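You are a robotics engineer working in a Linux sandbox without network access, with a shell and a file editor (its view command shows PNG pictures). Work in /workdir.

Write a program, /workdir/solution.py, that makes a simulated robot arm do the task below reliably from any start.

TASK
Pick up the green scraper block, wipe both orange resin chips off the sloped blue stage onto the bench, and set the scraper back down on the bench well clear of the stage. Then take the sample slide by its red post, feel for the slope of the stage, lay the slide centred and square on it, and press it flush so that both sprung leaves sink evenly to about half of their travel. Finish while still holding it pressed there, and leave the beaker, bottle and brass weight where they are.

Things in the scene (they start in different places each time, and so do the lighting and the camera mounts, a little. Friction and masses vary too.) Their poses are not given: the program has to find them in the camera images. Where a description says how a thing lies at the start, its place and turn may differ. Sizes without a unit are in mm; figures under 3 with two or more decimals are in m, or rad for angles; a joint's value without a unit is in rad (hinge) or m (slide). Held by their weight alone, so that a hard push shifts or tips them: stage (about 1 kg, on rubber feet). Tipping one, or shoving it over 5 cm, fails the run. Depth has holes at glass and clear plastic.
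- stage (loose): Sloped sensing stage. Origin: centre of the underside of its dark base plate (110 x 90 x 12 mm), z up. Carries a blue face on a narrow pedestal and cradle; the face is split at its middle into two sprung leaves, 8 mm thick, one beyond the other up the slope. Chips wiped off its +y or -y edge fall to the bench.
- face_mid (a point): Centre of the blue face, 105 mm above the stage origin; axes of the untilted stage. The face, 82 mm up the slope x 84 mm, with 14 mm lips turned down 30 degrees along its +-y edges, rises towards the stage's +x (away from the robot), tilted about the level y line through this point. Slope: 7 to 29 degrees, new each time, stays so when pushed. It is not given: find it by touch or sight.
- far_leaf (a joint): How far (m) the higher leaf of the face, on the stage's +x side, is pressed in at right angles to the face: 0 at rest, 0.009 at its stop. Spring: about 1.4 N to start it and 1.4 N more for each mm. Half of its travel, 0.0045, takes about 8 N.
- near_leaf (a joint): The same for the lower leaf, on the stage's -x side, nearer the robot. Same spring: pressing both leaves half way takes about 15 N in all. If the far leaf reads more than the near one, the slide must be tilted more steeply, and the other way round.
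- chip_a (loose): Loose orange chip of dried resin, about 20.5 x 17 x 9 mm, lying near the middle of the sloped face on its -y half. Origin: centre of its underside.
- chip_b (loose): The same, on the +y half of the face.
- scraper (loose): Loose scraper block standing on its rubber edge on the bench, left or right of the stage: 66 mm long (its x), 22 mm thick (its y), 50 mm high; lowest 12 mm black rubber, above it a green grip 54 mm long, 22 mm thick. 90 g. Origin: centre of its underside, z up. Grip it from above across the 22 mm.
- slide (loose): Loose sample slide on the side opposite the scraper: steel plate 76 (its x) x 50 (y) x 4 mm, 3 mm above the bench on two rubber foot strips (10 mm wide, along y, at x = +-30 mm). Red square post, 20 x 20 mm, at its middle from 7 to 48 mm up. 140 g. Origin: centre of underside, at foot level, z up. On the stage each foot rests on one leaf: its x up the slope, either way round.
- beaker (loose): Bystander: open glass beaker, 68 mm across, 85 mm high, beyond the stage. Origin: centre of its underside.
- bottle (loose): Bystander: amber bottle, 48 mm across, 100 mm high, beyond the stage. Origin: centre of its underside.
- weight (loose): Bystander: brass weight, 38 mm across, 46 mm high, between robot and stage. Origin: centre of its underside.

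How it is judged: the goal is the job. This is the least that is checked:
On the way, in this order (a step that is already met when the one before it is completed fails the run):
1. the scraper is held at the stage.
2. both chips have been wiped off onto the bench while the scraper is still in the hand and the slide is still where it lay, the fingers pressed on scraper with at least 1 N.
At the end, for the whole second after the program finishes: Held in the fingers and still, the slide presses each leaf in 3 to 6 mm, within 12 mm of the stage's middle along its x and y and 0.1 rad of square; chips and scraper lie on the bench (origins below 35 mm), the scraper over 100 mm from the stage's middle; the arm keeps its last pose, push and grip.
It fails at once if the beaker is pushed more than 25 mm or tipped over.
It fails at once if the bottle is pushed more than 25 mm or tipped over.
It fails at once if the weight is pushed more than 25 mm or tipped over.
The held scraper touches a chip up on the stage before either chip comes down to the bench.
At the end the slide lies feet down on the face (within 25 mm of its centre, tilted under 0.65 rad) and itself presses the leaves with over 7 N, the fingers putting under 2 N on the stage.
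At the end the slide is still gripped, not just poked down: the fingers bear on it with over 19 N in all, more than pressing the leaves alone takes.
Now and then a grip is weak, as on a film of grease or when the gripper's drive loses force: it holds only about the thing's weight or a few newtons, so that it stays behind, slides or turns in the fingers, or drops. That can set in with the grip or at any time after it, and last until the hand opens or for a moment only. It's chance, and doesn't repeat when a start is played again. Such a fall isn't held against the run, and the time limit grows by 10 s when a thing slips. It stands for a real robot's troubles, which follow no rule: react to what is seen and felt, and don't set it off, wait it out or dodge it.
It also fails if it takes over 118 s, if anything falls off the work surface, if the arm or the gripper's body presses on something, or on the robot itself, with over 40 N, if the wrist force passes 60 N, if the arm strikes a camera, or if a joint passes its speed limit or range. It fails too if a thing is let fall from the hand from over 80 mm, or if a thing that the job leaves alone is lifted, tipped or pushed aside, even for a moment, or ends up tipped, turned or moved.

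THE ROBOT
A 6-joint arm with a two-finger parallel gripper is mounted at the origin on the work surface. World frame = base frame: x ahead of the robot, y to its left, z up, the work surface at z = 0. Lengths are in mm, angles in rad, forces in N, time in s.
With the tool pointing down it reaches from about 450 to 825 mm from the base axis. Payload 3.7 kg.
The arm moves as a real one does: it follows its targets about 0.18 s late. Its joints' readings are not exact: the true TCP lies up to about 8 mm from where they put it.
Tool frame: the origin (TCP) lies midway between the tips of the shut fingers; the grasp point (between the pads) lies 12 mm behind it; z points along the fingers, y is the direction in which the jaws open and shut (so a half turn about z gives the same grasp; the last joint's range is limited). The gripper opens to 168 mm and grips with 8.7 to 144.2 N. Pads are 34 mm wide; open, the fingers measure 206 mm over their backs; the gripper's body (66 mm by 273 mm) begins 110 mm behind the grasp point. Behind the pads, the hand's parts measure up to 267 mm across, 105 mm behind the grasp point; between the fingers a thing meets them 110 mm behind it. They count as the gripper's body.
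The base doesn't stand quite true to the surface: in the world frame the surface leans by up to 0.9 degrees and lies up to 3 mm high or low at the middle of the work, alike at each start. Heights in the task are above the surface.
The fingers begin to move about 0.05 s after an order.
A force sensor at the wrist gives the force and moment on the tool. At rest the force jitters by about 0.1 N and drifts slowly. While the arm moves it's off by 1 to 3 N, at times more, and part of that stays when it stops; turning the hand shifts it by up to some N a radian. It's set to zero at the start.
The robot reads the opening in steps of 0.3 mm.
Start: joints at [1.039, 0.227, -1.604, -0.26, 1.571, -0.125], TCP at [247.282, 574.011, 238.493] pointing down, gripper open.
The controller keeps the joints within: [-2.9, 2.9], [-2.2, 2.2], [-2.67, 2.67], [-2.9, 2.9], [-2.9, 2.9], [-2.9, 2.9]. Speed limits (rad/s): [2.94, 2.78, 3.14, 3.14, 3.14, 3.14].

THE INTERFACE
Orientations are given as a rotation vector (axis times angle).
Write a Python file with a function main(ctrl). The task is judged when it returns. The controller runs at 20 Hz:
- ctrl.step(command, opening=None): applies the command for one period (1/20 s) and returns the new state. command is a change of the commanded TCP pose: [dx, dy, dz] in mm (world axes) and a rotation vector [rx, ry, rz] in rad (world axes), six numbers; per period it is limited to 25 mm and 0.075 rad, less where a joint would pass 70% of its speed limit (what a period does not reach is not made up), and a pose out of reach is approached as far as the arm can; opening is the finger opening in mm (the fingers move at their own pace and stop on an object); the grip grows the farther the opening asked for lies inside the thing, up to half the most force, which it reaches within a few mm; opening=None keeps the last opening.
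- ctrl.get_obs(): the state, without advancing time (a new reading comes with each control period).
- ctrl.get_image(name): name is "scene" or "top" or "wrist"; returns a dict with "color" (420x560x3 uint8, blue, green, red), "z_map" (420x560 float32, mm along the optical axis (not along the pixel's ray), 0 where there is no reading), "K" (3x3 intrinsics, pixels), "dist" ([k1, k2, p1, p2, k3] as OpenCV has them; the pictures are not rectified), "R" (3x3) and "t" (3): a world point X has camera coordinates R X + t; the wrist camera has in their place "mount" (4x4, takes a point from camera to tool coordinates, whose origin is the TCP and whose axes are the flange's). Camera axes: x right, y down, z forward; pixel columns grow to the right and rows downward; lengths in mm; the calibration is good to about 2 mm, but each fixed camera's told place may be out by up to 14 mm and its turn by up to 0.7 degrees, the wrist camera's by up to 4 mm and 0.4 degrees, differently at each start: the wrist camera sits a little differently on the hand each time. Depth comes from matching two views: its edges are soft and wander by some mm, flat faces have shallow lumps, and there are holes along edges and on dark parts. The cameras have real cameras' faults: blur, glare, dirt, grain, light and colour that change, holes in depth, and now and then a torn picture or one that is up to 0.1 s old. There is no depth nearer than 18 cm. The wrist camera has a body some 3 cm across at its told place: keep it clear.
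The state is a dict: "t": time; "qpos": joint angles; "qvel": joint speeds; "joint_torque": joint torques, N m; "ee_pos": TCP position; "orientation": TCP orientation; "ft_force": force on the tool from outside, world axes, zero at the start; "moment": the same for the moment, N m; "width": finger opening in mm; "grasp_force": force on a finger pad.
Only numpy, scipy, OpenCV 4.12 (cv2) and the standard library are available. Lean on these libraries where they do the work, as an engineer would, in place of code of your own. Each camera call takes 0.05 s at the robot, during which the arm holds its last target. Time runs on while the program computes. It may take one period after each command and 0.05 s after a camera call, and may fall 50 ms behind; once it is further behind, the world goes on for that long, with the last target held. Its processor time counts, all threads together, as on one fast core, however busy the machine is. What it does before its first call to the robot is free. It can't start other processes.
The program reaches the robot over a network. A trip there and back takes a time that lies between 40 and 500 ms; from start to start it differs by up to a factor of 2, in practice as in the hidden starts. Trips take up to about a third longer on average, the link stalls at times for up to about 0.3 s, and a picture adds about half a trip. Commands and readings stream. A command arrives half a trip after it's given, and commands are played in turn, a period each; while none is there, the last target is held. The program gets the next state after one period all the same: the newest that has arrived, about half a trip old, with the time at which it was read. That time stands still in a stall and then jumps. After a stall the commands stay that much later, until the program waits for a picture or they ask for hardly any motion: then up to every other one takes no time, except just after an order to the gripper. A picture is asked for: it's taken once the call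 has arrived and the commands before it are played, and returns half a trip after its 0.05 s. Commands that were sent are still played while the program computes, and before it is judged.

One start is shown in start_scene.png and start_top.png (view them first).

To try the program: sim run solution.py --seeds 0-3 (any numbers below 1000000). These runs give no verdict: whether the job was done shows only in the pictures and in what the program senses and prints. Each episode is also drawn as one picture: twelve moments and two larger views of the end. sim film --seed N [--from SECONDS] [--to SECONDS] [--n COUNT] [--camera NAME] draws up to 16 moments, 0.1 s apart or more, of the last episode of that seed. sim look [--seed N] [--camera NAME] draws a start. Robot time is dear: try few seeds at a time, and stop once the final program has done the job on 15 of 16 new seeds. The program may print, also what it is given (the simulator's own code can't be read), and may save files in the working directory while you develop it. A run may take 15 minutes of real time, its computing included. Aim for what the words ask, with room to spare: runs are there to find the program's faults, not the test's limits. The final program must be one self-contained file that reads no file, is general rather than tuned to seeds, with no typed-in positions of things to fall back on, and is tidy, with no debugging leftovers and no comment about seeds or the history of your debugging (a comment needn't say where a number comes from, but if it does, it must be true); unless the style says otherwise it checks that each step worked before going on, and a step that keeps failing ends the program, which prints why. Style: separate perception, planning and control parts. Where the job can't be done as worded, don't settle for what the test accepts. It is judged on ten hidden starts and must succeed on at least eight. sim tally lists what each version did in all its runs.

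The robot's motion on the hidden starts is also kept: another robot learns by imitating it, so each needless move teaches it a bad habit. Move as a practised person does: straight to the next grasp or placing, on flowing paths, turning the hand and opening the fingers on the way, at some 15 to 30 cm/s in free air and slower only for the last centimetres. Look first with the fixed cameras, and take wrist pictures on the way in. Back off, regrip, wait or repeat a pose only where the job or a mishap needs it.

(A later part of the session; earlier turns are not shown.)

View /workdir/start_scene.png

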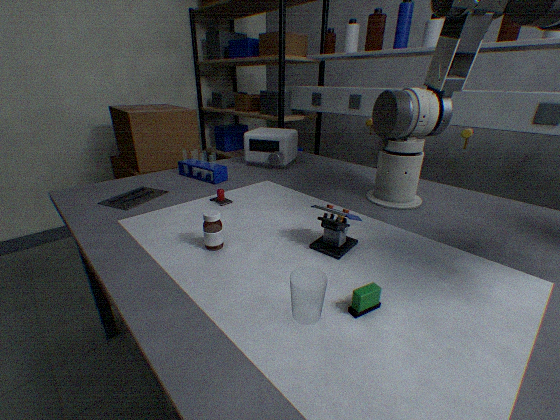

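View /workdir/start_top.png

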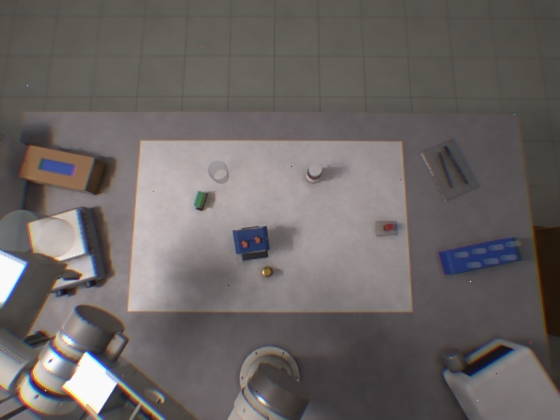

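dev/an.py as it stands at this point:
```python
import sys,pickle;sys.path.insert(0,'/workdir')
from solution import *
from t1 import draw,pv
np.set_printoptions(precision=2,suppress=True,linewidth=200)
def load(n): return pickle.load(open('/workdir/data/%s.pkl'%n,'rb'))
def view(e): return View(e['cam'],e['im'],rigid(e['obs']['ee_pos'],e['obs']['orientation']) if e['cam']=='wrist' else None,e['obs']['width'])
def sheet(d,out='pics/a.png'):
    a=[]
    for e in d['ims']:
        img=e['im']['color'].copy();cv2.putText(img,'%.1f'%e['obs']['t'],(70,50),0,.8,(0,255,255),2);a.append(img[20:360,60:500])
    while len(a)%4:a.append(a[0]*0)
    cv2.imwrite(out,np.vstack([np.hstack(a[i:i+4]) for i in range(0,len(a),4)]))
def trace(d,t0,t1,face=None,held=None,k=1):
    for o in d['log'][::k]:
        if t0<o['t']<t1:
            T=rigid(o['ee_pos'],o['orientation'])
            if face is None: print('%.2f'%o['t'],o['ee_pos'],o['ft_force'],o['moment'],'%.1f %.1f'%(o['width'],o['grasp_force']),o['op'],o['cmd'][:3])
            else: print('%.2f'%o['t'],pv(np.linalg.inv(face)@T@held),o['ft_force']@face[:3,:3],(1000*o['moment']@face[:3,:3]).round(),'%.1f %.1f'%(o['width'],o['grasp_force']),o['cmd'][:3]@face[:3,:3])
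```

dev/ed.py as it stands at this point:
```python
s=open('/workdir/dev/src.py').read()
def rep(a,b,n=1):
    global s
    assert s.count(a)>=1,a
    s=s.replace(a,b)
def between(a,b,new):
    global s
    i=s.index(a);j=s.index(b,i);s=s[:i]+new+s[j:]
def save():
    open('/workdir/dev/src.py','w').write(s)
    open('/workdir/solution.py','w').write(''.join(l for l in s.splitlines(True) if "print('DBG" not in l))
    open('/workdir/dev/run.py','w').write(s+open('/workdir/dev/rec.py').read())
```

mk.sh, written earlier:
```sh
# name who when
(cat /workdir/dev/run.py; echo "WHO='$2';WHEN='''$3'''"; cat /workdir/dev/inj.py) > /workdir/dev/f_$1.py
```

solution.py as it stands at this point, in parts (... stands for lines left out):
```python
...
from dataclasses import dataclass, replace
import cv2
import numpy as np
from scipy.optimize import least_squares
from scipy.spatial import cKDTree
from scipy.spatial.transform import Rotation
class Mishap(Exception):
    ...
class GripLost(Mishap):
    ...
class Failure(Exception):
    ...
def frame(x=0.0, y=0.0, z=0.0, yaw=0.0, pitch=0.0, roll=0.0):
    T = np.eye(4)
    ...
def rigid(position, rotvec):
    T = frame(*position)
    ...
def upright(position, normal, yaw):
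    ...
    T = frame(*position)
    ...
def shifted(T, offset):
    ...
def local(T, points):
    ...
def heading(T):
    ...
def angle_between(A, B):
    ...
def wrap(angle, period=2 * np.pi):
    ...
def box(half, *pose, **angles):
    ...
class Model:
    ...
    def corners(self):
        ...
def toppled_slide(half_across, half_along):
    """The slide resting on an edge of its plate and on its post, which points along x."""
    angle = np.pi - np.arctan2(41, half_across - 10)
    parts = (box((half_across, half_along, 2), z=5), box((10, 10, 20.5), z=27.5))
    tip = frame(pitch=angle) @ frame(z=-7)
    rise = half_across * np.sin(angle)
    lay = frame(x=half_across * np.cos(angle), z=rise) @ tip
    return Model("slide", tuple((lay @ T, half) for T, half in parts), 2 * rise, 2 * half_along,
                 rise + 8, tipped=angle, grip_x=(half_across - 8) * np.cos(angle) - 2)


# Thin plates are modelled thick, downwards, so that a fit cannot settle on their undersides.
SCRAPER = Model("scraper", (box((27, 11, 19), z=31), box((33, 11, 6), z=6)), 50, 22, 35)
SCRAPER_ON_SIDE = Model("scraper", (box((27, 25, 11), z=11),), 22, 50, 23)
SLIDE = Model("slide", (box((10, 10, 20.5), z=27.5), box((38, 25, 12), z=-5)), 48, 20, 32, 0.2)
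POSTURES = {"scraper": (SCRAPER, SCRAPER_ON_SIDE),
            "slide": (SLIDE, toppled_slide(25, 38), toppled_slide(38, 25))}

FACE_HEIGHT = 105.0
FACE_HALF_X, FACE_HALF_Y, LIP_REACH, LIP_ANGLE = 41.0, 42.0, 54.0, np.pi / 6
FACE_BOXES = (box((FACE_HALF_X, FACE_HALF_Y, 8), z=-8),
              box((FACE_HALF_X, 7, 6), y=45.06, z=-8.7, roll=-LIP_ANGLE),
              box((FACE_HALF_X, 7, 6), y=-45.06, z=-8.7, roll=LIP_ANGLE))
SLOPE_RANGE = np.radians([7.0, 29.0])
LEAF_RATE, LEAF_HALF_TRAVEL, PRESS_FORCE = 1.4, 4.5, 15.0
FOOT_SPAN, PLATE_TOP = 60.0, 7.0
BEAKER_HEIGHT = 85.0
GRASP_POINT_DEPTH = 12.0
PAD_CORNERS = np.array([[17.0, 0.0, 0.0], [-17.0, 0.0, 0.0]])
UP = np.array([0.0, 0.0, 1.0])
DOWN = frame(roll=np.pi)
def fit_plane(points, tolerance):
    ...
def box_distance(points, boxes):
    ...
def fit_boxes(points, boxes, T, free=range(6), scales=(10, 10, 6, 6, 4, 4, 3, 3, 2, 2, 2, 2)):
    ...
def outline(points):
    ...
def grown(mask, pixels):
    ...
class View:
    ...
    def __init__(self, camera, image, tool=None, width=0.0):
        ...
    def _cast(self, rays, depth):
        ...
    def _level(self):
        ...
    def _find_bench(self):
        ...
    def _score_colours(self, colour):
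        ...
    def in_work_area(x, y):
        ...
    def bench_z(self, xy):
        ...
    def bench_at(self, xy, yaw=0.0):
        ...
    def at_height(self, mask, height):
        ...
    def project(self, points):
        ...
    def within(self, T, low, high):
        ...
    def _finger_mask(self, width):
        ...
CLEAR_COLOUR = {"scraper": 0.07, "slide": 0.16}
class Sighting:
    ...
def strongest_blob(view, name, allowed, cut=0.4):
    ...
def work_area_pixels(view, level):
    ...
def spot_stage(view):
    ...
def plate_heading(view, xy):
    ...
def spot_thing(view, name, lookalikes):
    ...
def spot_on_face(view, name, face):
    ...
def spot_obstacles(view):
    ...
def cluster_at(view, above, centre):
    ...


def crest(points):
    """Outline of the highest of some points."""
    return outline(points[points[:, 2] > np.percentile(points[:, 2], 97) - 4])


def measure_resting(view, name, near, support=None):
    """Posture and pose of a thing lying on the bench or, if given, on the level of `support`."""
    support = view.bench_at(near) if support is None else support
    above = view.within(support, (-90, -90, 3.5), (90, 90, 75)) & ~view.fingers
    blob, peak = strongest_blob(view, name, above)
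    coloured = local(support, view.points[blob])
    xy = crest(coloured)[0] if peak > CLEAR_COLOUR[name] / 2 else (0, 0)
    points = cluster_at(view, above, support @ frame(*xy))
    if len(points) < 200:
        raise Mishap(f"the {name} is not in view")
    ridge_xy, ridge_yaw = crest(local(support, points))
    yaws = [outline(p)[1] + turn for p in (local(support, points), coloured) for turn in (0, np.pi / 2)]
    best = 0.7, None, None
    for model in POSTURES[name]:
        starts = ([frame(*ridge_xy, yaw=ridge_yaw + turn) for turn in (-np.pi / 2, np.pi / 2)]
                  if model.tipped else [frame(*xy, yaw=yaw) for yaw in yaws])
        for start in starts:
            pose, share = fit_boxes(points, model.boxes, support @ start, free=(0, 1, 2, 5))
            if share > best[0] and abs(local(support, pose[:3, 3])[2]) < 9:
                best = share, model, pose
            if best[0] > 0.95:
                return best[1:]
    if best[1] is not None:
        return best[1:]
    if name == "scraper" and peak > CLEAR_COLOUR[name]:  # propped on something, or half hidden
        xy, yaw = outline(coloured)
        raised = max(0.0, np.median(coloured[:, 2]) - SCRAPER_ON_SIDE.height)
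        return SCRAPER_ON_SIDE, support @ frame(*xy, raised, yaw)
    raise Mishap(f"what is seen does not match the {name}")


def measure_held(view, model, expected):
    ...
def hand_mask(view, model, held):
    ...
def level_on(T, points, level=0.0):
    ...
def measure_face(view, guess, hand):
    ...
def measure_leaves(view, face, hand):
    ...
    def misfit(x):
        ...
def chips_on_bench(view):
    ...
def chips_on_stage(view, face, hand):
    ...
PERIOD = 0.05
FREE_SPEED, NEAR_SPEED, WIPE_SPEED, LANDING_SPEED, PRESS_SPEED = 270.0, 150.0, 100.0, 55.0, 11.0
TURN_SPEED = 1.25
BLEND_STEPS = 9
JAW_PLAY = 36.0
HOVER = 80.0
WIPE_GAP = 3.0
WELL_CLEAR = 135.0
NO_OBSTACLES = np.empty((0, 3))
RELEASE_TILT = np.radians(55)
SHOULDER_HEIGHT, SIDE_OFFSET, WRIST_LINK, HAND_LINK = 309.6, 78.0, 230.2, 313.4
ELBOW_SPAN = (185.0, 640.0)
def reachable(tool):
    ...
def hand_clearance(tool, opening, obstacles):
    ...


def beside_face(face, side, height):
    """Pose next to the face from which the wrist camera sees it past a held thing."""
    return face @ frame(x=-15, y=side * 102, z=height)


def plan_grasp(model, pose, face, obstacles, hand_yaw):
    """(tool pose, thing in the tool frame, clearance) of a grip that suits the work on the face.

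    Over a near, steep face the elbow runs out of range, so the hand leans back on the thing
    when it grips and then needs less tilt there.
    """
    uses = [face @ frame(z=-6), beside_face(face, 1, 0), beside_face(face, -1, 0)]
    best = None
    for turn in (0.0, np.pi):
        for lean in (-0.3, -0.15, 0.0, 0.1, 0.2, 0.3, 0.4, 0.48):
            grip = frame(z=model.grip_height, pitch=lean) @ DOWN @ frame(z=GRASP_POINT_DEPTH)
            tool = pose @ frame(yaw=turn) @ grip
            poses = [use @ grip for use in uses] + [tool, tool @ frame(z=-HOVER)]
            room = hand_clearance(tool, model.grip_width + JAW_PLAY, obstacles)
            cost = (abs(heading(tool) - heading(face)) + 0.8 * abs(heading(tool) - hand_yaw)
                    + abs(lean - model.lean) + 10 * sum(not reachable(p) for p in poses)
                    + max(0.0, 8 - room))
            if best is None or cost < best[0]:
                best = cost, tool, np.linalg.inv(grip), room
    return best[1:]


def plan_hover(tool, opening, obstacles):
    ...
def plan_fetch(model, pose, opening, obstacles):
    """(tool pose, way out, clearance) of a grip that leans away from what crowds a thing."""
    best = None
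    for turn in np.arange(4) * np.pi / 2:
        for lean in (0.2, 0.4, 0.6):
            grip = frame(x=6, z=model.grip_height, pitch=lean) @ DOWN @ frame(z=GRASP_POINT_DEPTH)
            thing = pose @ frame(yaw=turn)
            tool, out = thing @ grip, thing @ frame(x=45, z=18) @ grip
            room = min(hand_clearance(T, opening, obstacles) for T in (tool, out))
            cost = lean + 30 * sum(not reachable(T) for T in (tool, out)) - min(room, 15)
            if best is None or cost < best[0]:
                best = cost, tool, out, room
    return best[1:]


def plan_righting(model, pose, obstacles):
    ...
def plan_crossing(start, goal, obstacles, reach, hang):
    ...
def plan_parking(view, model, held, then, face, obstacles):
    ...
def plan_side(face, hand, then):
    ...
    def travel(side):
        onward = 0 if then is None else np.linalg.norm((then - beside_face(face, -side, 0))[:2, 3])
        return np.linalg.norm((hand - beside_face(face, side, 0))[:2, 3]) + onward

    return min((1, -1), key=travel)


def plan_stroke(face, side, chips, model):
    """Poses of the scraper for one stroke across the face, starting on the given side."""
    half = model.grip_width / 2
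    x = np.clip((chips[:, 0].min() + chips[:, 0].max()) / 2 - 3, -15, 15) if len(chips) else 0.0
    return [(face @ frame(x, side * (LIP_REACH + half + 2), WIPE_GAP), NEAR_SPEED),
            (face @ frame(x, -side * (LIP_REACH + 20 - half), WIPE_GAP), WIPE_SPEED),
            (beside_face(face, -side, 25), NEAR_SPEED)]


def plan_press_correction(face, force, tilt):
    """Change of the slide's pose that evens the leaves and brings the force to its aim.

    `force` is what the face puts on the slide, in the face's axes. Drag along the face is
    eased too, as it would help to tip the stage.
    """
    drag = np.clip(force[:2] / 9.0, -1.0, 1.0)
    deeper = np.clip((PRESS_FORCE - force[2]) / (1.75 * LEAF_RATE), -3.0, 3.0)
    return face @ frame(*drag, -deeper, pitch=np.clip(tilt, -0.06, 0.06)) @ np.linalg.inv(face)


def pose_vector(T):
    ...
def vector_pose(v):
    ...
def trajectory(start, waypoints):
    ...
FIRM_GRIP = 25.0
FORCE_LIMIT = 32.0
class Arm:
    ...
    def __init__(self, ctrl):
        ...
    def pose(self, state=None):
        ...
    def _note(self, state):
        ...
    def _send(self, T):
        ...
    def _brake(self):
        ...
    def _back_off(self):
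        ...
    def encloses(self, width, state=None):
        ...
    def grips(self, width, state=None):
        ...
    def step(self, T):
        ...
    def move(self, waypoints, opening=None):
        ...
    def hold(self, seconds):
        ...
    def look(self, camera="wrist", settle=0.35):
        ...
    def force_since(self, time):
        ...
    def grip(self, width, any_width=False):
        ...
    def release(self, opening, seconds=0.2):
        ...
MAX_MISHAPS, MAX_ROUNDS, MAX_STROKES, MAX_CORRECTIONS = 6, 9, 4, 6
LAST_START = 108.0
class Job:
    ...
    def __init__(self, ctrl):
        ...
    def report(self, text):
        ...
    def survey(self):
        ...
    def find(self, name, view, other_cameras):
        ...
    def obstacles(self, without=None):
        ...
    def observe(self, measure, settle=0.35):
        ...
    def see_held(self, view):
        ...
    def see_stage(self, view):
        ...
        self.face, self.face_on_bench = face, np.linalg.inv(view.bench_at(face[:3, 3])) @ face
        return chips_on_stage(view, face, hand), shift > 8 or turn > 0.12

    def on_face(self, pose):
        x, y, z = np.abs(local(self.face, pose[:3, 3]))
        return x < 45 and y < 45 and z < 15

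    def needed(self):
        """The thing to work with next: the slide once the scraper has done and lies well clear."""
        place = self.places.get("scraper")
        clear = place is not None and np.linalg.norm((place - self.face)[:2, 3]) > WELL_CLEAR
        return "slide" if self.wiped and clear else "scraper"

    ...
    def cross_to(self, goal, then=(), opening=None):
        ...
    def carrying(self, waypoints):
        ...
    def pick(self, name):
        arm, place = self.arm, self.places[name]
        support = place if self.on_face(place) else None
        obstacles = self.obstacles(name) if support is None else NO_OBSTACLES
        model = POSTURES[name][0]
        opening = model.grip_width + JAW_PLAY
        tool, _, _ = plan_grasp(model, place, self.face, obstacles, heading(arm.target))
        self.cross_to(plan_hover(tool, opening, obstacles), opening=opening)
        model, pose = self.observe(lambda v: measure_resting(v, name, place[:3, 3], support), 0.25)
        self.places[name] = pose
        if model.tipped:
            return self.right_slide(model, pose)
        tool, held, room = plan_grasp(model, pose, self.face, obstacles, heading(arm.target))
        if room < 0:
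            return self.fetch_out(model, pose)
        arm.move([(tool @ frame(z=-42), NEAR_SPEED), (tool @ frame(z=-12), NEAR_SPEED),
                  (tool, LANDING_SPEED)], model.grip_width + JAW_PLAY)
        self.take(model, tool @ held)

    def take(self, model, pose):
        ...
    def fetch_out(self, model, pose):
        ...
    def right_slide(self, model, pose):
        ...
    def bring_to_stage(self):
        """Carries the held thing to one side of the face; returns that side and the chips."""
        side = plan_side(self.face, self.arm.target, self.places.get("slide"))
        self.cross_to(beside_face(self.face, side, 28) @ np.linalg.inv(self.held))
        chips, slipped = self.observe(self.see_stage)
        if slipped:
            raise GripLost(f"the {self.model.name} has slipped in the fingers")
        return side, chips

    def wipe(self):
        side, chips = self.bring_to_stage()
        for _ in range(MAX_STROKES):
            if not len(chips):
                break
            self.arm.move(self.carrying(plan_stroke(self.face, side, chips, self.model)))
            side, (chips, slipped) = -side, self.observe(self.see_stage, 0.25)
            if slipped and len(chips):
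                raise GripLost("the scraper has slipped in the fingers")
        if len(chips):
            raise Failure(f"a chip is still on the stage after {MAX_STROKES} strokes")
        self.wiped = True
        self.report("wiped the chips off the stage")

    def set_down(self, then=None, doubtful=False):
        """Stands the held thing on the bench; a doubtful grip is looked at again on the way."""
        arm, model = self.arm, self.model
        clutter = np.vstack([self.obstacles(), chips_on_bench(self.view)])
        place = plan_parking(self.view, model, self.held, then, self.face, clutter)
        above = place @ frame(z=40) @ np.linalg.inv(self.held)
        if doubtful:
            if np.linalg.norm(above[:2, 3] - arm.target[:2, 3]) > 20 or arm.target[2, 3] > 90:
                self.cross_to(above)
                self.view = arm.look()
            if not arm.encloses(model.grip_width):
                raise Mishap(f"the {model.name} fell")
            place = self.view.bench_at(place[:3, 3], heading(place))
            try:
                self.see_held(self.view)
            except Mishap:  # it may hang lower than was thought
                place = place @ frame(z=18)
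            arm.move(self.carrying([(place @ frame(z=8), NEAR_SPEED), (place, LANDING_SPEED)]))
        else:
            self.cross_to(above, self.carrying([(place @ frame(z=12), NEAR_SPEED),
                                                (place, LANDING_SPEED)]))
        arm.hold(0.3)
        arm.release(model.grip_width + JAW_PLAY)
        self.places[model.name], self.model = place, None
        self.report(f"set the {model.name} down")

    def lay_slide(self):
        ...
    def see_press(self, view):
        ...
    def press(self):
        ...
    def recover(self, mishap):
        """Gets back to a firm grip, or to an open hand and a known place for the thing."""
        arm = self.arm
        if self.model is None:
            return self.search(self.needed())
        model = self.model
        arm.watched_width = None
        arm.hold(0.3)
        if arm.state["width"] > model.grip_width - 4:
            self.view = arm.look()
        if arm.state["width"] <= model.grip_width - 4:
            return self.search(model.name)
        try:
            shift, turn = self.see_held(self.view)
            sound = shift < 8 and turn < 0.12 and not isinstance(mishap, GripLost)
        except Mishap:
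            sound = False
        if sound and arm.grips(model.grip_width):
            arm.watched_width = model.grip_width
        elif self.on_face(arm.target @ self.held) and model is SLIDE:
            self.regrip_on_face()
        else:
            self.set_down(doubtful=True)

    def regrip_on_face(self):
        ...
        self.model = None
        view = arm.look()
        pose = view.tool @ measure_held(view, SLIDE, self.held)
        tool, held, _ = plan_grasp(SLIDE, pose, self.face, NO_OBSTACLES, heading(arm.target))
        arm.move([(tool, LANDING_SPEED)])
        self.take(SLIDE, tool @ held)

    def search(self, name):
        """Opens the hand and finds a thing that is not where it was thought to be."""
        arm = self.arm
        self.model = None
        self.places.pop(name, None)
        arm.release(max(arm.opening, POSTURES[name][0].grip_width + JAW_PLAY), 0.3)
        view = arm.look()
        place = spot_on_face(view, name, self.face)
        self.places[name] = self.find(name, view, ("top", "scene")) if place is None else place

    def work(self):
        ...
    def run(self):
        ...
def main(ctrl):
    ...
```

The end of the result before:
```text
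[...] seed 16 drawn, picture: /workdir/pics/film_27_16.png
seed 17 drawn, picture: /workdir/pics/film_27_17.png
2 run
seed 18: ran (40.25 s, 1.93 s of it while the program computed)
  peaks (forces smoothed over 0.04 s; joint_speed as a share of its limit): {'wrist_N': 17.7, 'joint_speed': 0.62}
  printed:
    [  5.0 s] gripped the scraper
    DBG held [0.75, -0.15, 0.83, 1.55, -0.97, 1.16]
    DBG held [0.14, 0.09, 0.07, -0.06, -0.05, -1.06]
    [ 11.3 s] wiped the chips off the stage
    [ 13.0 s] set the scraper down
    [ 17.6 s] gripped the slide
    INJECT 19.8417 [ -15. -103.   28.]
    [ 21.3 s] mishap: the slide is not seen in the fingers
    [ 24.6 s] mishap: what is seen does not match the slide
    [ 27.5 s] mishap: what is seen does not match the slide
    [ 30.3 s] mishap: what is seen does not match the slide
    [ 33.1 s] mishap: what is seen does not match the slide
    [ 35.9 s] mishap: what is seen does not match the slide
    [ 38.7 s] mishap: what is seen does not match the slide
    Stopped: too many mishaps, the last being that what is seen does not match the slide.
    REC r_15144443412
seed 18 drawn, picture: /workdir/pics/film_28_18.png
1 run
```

```bash
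cd /workdir/dev; python3 -c "
from an import *
d=load('r_15144443412');d['ims']=d['ims'][4:12];sheet(d,'../pics/a.png')
d=load('r_15096809749');d['ims']=d['ims'][2:10];d2=load('r_15096769376');d['ims']+=d2['ims'][3:15];sheet(d,'../pics/b.png')
trace(d2,26.2,30,k=2)
"
```

View /workdir/pics/a.png

View /workdir/pics/b.png

```text
26.23 [538.11 178.17  15.68] [0.16 0.06 0.47] [ 0.53 -0.21  0.  ] 52.5 0.0 11 [0. 0. 0.]
26.38 [537.96 178.09  15.33] [ 0.38 -0.07  0.18] [ 0.52 -0.21  0.01] 32.8 0.0 11 [0. 0. 0.]
26.45 [537.85 178.03  15.13] [ 0.31  0.64 -0.28] [ 0.51 -0.34  0.05] 21.2 0.6 11 [0. 0. 0.]
26.57 [537.94 178.03  15.17] [-2.8  -0.42  6.61] [ 0.1   0.96 -0.18] 19.6 72.1 11 [0.   0.   0.14]
26.67 [537.94 178.04  15.16] [0.7  0.28 2.89] [ 0.42 -0.15  0.08] 19.6 54.0 11 [0.   0.   1.64]
26.76 [537.89 178.05  15.08] [0.33 0.09 0.5 ] [ 0.51 -0.23  0.05] 20.0 3.7 11 [0.  0.  4.5]
26.86 [537.83 178.03  14.94] [ 1.15 -0.15  0.54] [ 0.41 -0.43  0.08] 20.0 3.0 11 [0.  0.  2.7]
26.90 [537.82 178.02  14.92] [1.21 0.14 0.46] [ 0.45 -0.4   0.07] 20.0 3.0 11 [0.  0.  0.9]
27.03 [537.09 177.77  15.03] [ 1.33  0.   -0.4 ] [ 0.51 -0.45  0.05] 20.0 3.0 11 [0. 0. 0.]
27.18 [535.73 177.4   20.94] [-0.13 -0.12 -1.01] [ 0.59 -0.03 -0.01] 20.0 3.0 11 [0. 0. 0.]
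27.27 [537.55 177.96  28.96] [-1.09  0.34  0.86] [ 0.58  0.   -0.03] 20.0 3.0 11 [0. 0. 0.]
27.77 [537.68 177.98  33.77] [0.88 0.17 0.55] [ 0.46 -0.43  0.04] 20.0 3.0 11 [0.   0.   0.66]
27.87 [537.68 177.98  33.77] [ 0.79 -0.03  0.41] [ 0.46 -0.43  0.03] 20.0 3.0 11 [0. 0. 3.]
27.99 [537.68 177.98  33.77] [ 1.22 -0.05  0.44] [ 0.46 -0.43  0.04] 20.0 3.0 11 [-0.13 -0.11  5.76]
28.08 [537.67 177.98  33.77] [1.03 0.12 0.64] [ 0.45 -0.44  0.04] 20.0 3.0 11 [-1.79 -1.55  6.06]
28.16 [537.57 177.95  33.72] [1.01 0.24 0.49] [ 0.45 -0.46  0.05] 20.0 3.0 11 [-5.43 -4.72  3.56]
28.23 [537.14 177.79  33.69] [ 0.96  0.14 -0.91] [ 0.51 -0.46  0.04] 20.0 3.0 11 [-8.6  -7.47  1.09]
28.32 [536.29 177.56  35.71] [ 0.22 -0.31 -1.85] [ 0.48 -0.43  0.04] 20.0 3.0 11 [-7.75 -6.74  0.14]
28.48 [536.02 177.28  50.19] [0.75 0.93 0.21] [ 0.59 -0.29  0.03] 13.2 0.0 11 [-3.94 -3.42  0.05]
28.59 [533.24 173.79  64.77] [1.29 2.12 1.3 ] [ 0.67 -0.4   0.03] 11.1 0.0 11 [-0.85 -0.73  0.01]
28.69 [522.77 164.55  72.01] [1.89 0.9  1.29] [ 0.59 -0.31  0.04] 11.1 0.0 11 [0. 0. 0.]
28.77 [511.29 154.69  74.44] [ 0.03 -1.02  0.24] [ 0.52 -0.17 -0.  ] 11.1 0.0 11 [0. 0. 0.]
28.89 [494.69 139.45  77.01] [-1.28 -0.57  0.65] [ 0.35 -0.06 -0.01] 11.1 0.0 11 [0. 0. 0.]
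28.99 [487.29 132.5   77.99] [-0.6  -0.81  1.11] [ 0.36 -0.06 -0.  ] 11.1 0.0 11 [0. 0. 0.]
29.71 [480.49 128.45  73.9 ] [0.31 0.16 0.51] [ 0.51 -0.22  0.01] 11.1 0.0 11 [0. 0. 0.]
29.81 [480.58 128.44  74.09] [ 0.31 -0.01  0.45] [ 0.52 -0.22  0.  ] 11.1 0.0 11 [0. 0. 0.]
29.88 [480.63 128.44  74.22] [ 0.36 -0.07  0.64] [ 0.52 -0.23  0.  ] 11.1 0.0 11 [0. 0. 0.]
```

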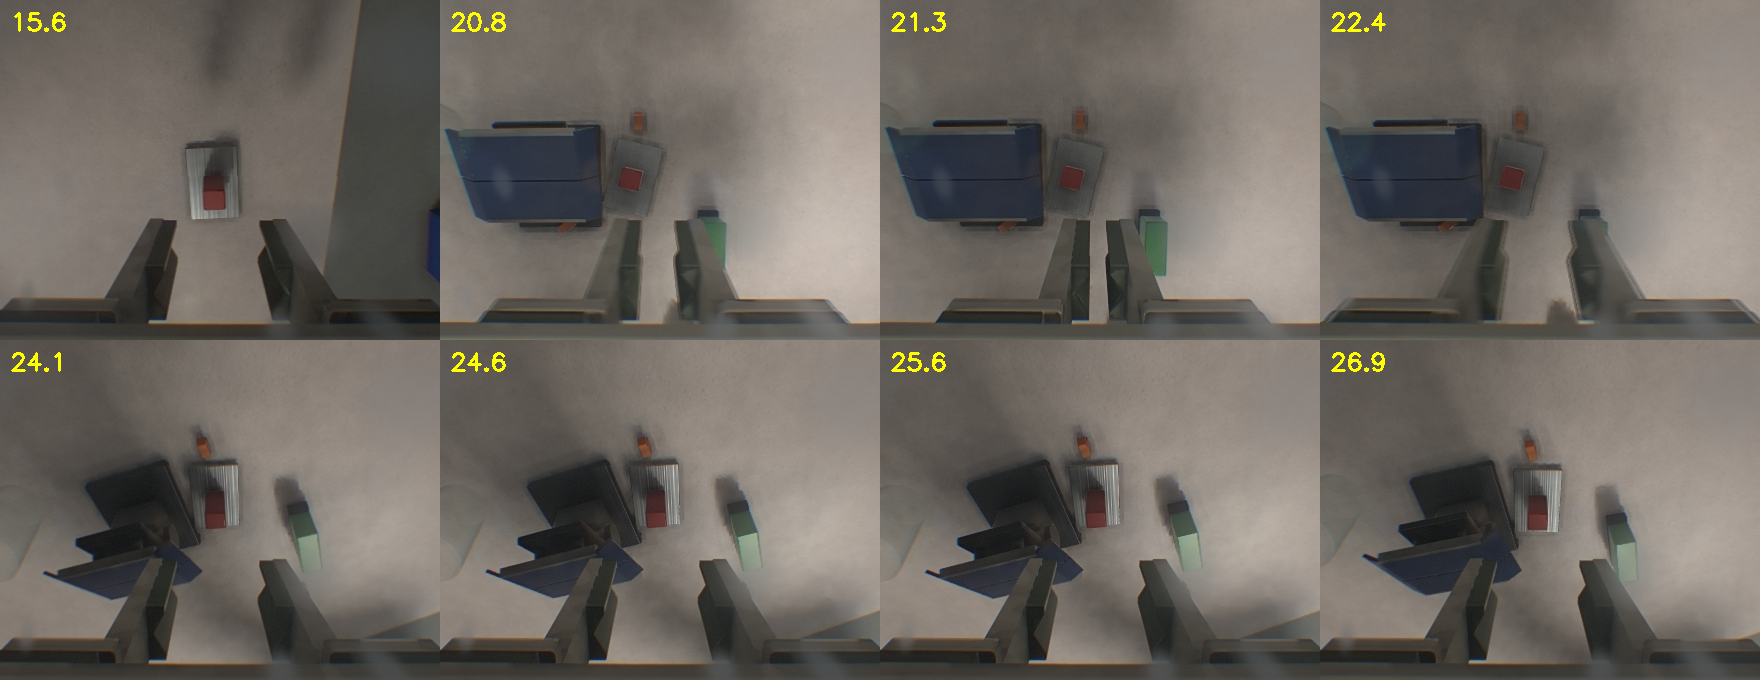

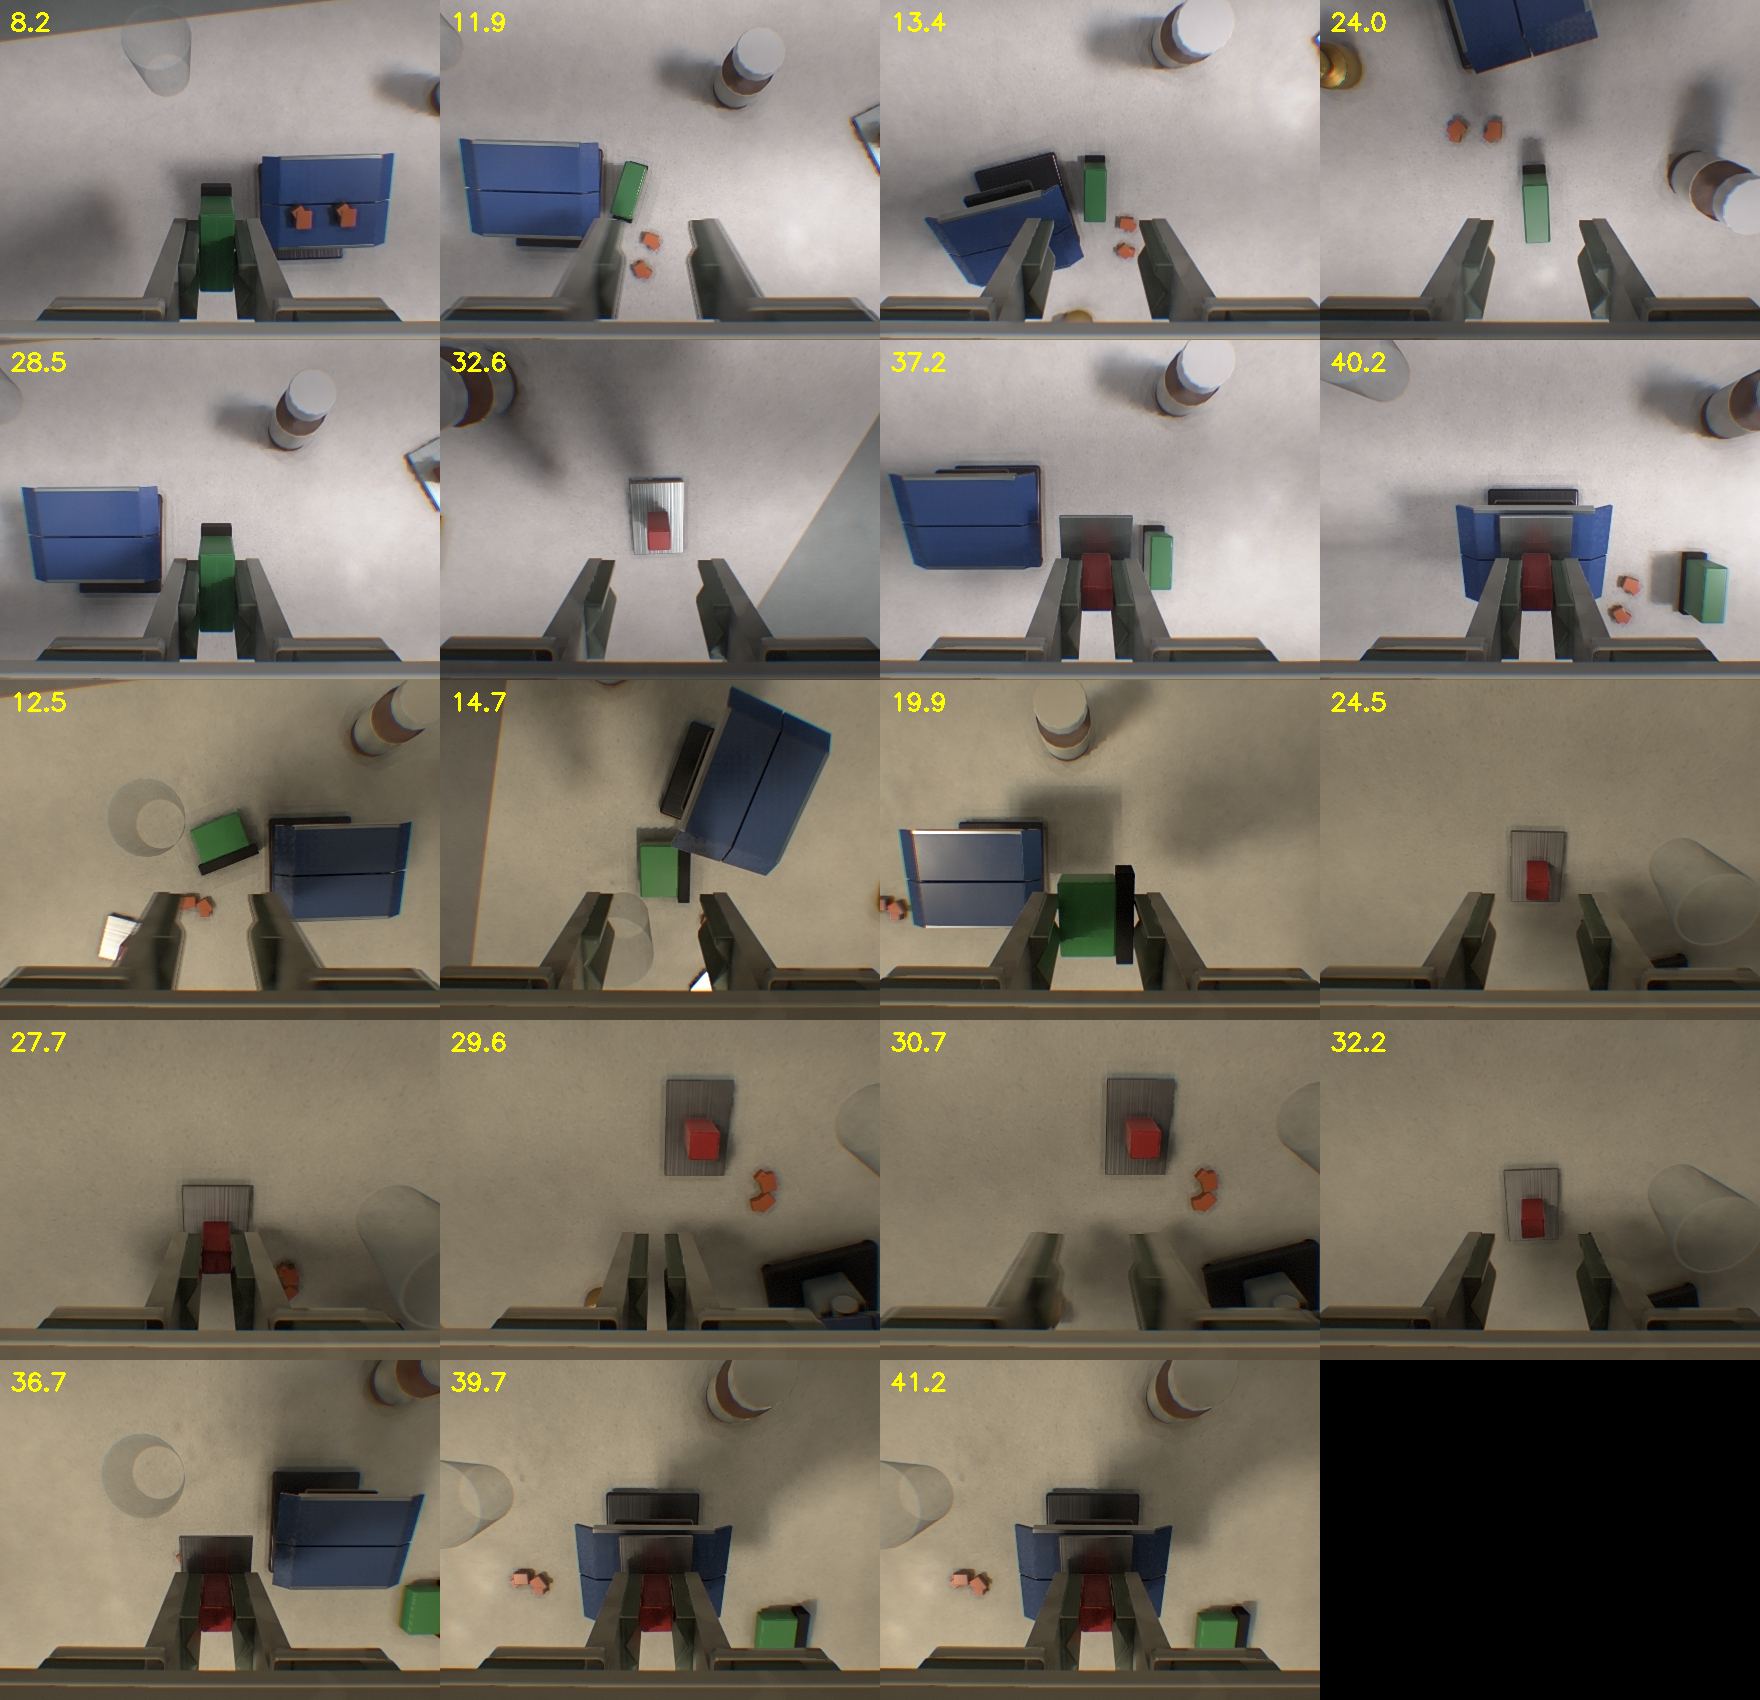

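```bash
cd /workdir; sim film --seed 18 --from 8.7 --to 10.3 --n 16 --camera wrist; cd dev; python3 -c "
from an import *
d=load('r_15144443412');print(pv(d['face']));d['ims']=d['ims'][1:5];sheet(d,'../pics/a.png')"; ls -t ../pics | head -3
```

```text
picture: /workdir/pics/part_0_18.png
[576.1   69.9   98.9  -17.38 -27.72   0.23]
a.png
part_0_18.png
b.png
```

View /workdir/pics/part_0_18.png

View /workdir/pics/a.png

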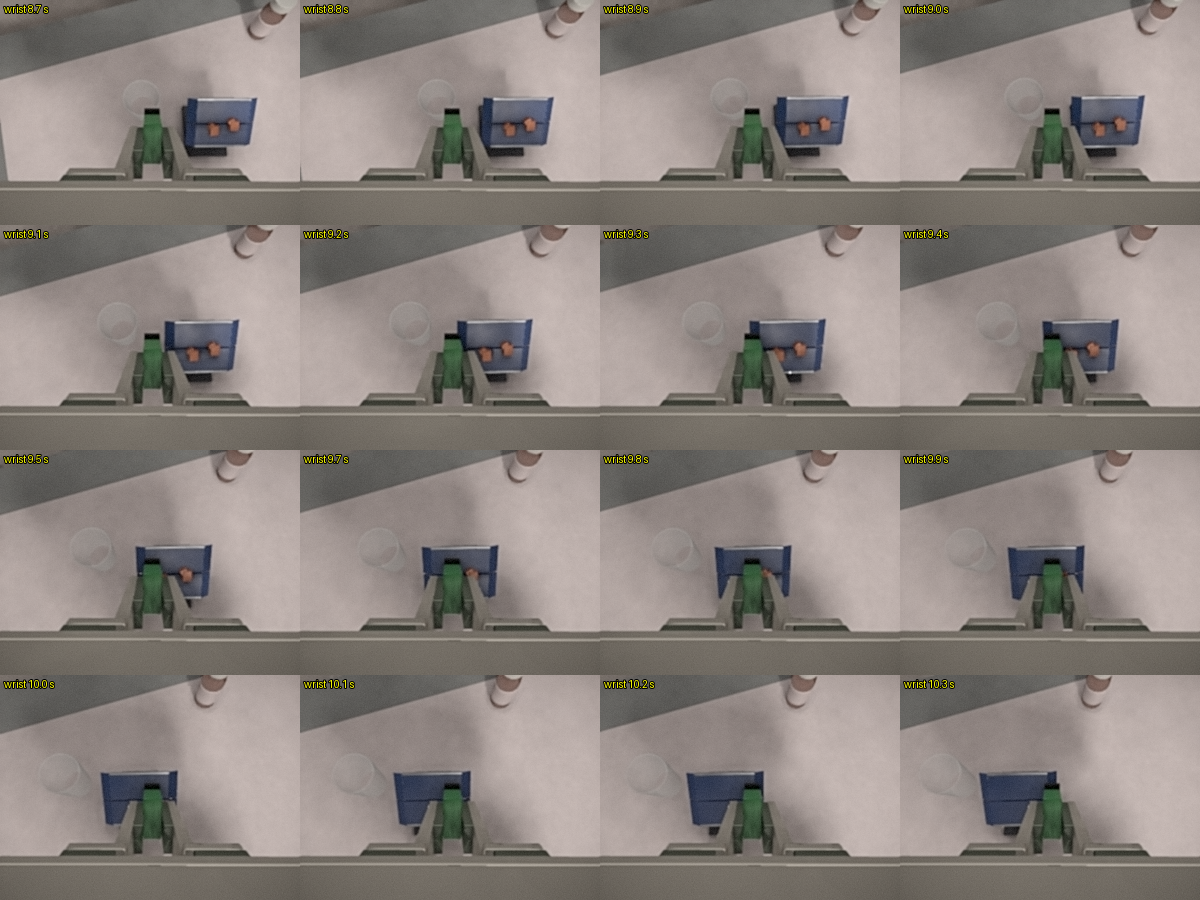

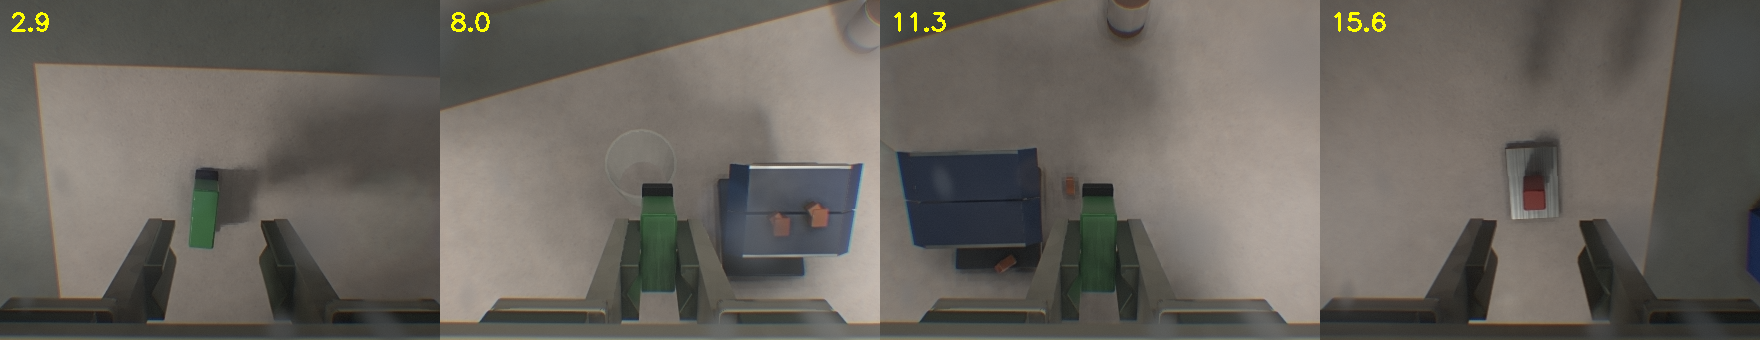

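```bash
cd /workdir/dev; python3 - <<'E'
from ed import *
between("def plan_stroke","def plan_press_correction",'''def plan_stroke(face, side, chips, model):
    """Poses of the scraper for one stroke across the face, starting on the given side.

    The blade is angled uphill like a plough, or pushed chips would run off the low edge.
    """
    plough = 0.85 * np.arcsin(face[2, 0])
    half = model.grip_width / 2
    x = np.clip((chips[:, 0].min() + chips[:, 0].max()) / 2 - 3, -15, 15)
    start = side * (LIP_REACH + half + 15 * np.sin(plough) + 2)
    end = -side * (LIP_REACH + 20 - half + 20 * np.sin(plough))
    return [(face @ frame(x, start, WIPE_GAP, side * plough), NEAR_SPEED),
            (face @ frame(x, end, WIPE_GAP, side * plough), WIPE_SPEED),
            (beside_face(face, -side, 25) @ frame(x=10, yaw=side * plough), NEAR_SPEED)]


''')
between("def measure_resting","    blob, peak = strongest_blob(view, name, above)",'''def stage_foot(view, face):
    """Mask of the pixels that show the stage's base plate and pedestal."""
    foot = view.bench_at(face[:3, 3], heading(face))
    return view.within(foot, (-60, -50, 0), (60, 50, 15)) | view.within(foot, (-42, -40, 0), (42, 40, 80))


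def measure_resting(view, name, near, face, on_face):
    """Posture and pose of a thing that lies near a pose, on the bench or on the face."""
    support = near if on_face else view.bench_at(near[:3, 3])
    above = view.within(support, (-90, -90, 3.5), (90, 90, 75)) & ~view.fingers
    above &= ~stage_foot(view, face)
''')
rep('''        support = place if self.on_face(place) else None
        obstacles = self.obstacles(name) if support is None else NO_OBSTACLES
''','''        on_face = self.on_face(place)
        obstacles = NO_OBSTACLES if on_face else self.obstacles(name)
''')
rep("self.observe(lambda v: measure_resting(v, name, place[:3, 3], support), 0.25)","self.observe(\n            lambda view: measure_resting(view, name, place, self.face, on_face), 0.25)")
between("        if sound and arm.grips","    def search",'''        pose = self.view.tool @ self.held
        bench = self.view.bench_at(pose[:3, 3], heading(pose))
        if sound and arm.grips(model.grip_width):
            arm.watched_width = model.grip_width
        elif seen and model is SLIDE and self.on_face(pose):
            self.regrip_at(self.face @ frame(*local(self.face, pose[:3, 3])[:2]))
        elif seen and pose[2, 3] - bench[2, 3] < 45 and self.is_free(bench):
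            self.regrip_at(bench)
        else:
            self.set_down(doubtful=True)

    def regrip_at(self, place):
        """Rests the held thing, with no load on it, at a place close by and takes a fresh grip."""
        arm, model = self.arm, self.model
        arm.move(self.carrying([(place, LANDING_SPEED)]))
        arm.hold(0.3)
        arm.release(model.grip_width + JAW_PLAY, 0.4)
        self.model = None
        self.view = arm.look()
        pose = self.view.tool @ measure_held(self.view, model, self.held)
        obstacles = NO_OBSTACLES if self.on_face(pose) else self.obstacles()
        tool, held, _ = plan_grasp(model, pose, self.face, obstacles, heading(arm.target), (0.0,))
        arm.move([(tool, LANDING_SPEED)])
        self.take(model, tool @ held)

''')
rep('''            sound = shift < 8 and turn < 0.12 and not isinstance(mishap, GripLost)
        except Mishap:
            sound = False''','''            seen, sound = True, shift < 8 and turn < 0.12 and not isinstance(mishap, GripLost)
        except Mishap:
            seen = sound = False''')
rep("def plan_grasp(model, pose, face, obstacles, hand_yaw):","def plan_grasp(model, pose, face, obstacles, hand_yaw, turns=(0.0, np.pi)):")
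rep('''    best = None
    for turn in (0.0, np.pi):
        for lean in (-0.3''','''    best = None
    for turn in turns:
        for lean in (-0.3''')
rep('''    def needed(self):''','''    def is_free(self, place):
        return np.linalg.norm(self.obstacles()[:, :2] - place[:2, 3], axis=1).min() > 55

    def needed(self):''')
rep('''            if np.linalg.norm(above[:2, 3] - arm.target[:2, 3]) > 20 or arm.target[2, 3] > 90:
                self.cross_to(above)
                self.view = arm.look()
''','''            self.cross_to(above)
            self.view = arm.look()
''')
rep('''        self.wiped = True
        self.report("wiped the chips off the stage")
''','''        self.wiped = True
        fallen = local(self.view.bench_at(self.face[:3, 3], heading(self.face)), chips_on_bench(self.view))
        on_base = np.sum(np.all(np.abs(fallen[:, :2]) < BASE_HALF, axis=1)) > 5
        self.report("wiped the chips off" + ", but one lies on the stage's base" * bool(on_base))
''')
rep("SLOPE_RANGE =","BASE_HALF = (55.0, 45.0)\nSLOPE_RANGE =")
save()
E
cd ..; sh dev/mk.sh d slide "abs(p[1])<104"
(sim run dev/f_d.py --seeds 18; sim run dev/run.py --seeds 19-24) 2>&1 | grep -v "DBG \(face\|near\|fit\|held\)"
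```

```text
seed 18: ran (42.99 s, 0.51 s of it while the program computed)
  peaks (forces smoothed over 0.04 s; joint_speed as a share of its limit): {'wrist_N': 19.38, 'joint_speed': 0.59}
  printed:
    [  4.9 s] gripped the scraper
    [ 11.3 s] wiped the chips off
    [ 13.1 s] set the scraper down
    [ 17.8 s] gripped the slide
    INJECT 19.9583 [ -15. -103.   28.]
    [ 20.6 s] mishap: the fingers no longer press on the thing
    [ 30.8 s] set the slide down
    [ 35.5 s] gripped the slide
    DBG slide [0.22, -0.83, -4.66, -1.25, -0.28, -0.05] leaves 4.534384407533069 4.6034269485949055
    DBG force [-2.77 -2.79 14.43]
    [ 41.4 s] slide pressed with 14.4 N, leaves even to 0.1 mm
    REC r_15244111181
seed 18 drawn, picture: /workdir/pics/film_29_18.png
1 run
seed 19: ran (31.77 s, 0.21 s of it while the program computed)
  peaks (forces smoothed over 0.04 s; joint_speed as a share of its limit): {'wrist_N': 13.39, 'joint_speed': 0.47}
  printed:
    [  7.0 s] gripped the scraper
    [  7.5 s] mishap: the fingers no longer press on the thing
    [ 11.4 s] gripped the scraper
    [ 17.1 s] wiped the chips off
    [ 18.9 s] set the scraper down
    [ 23.0 s] gripped the slide
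    DBG slide [0.12, -1.29, -3.81, 1.41, 0.03, 0.02] leaves 3.8584306614359907 3.9832419736239997
    DBG force [-3.33 -0.13 12.66]
    DBG slide [0.09, -1.38, -4.65, 1.3, -0.17, -0.22] leaves 4.527539733476651 4.795157326358041
    DBG force [ 1.46  0.38 14.55]
    [ 30.2 s] slide pressed with 14.6 N, leaves even to 0.3 mm
    REC r_15279426579
seed 20: ran (27.65 s, 0.11 s of it while the program computed)
  peaks (forces smoothed over 0.04 s; joint_speed as a share of its limit): {'wrist_N': 14.14, 'joint_speed': 0.32}
  printed:
    [  7.2 s] gripped the scraper
    [ 12.9 s] wiped the chips off
    [ 14.8 s] set the scraper down
    [ 18.9 s] gripped the slide
    DBG slide [0.3, -0.34, -4.03, -0.5, 0.11, -0.02] leaves 4.1951037237683035 4.015991279833579
    DBG force [-3.43  1.48 13.02]
    DBG slide [0.37, -0.03, -4.63, -1.03, -0.21, 0.05] leaves 4.610376108600167 4.746578018126583
    DBG force [-2.73  1.12 14.58]
    [ 26.1 s] slide pressed with 14.6 N, leaves even to 0.1 mm
    REC r_15279159370
seed 21: ran (25.24 s, 0.22 s of it while the program computed)
  peaks (forces smoothed over 0.04 s; joint_speed as a share of its limit): {'wrist_N': 14.77, 'joint_speed': 0.36}
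  printed:
    [  5.7 s] gripped the scraper
    [ 11.4 s] wiped the chips off
    [ 13.2 s] set the scraper down
    [ 17.7 s] gripped the slide
    DBG slide [0.14, -0.05, -4.67, -1.26, -0.27, -0.05] leaves 4.590028126337429 5.028783535270118
    DBG force [-5.09 -2.99 14.85]
    [ 23.6 s] slide pressed with 14.8 N, leaves even to 0.4 mm
    REC r_15279286911
seed 22: ran (24.5 s, 0.55 s of it while the program computed)
  peaks (forces smoothed over 0.04 s; joint_speed as a share of its limit): {'wrist_N': 16.28, 'joint_speed': 0.43}
  printed:
    [  5.0 s] gripped the scraper
    [ 10.7 s] wiped the chips off
    [ 12.7 s] set the scraper down
    [ 17.0 s] gripped the slide
    DBG slide [0.22, -1.21, -5.01, -1.02, -0.15, -0.15] leaves 4.9356530642438 5.084320467129709
    DBG force [-6.43  0.55 15.87]
    [ 22.8 s] slide pressed with 15.9 N, leaves even to 0.1 mm
    REC r_15279368701
seed 23: ran (47.33 s, 0.45 s of it while the program computed)
  peaks (forces smoothed over 0.04 s; joint_speed as a share of its limit): {'wrist_N': 14.27, 'joint_speed': 0.69}
  printed:
    [  5.5 s] gripped the scraper
    [  6.0 s] mishap: the fingers no longer press on the thing
    [ 11.7 s] gripped the scraper
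    [ 17.7 s] wiped the chips off
    [ 19.6 s] set the scraper down
    [ 22.7 s] mishap: the slide is not in view
    [ 34.3 s] set the slide down
    [ 39.3 s] gripped the slide
    DBG slide [0.39, -0.18, -4.93, -1.04, 0.2, 0.17] leaves 4.928642601543336 4.680257381229993
    DBG force [-1.47 -4.19 14.79]
    [ 45.6 s] slide pressed with 14.8 N, leaves even to 0.2 mm
    REC r_15300692022
seed 24: ran (25.94 s, 0.53 s of it while the program computed)
  peaks (forces smoothed over 0.04 s; joint_speed as a share of its limit): {'wrist_N': 15.66, 'joint_speed': 0.48}
  printed:
    [  6.5 s] gripped the scraper
    [ 12.5 s] wiped the chips off
    [ 14.3 s] set the scraper down
    [ 18.5 s] gripped the slide
    DBG slide [0.61, -0.28, -4.47, 0.2, -0.03, 0.12] leaves 4.433180453700805 4.22319212312449
    DBG force [-4.79  2.93 14.7 ]
    [ 24.3 s] slide pressed with 14.7 N, leaves even to 0.2 mm
    REC r_15301363952
seed 19 drawn, picture: /workdir/pics/film_35_19.png
seed 20 drawn, picture: /workdir/pics/film_35_20.png
seed 21 drawn, picture: /workdir/pics/film_35_21.png
seed 22 drawn, picture: /workdir/pics/film_35_22.png
seed 23 drawn, picture: /workdir/pics/film_35_23.png
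seed 24 drawn, picture: /workdir/pics/film_35_24.png
6 run
```

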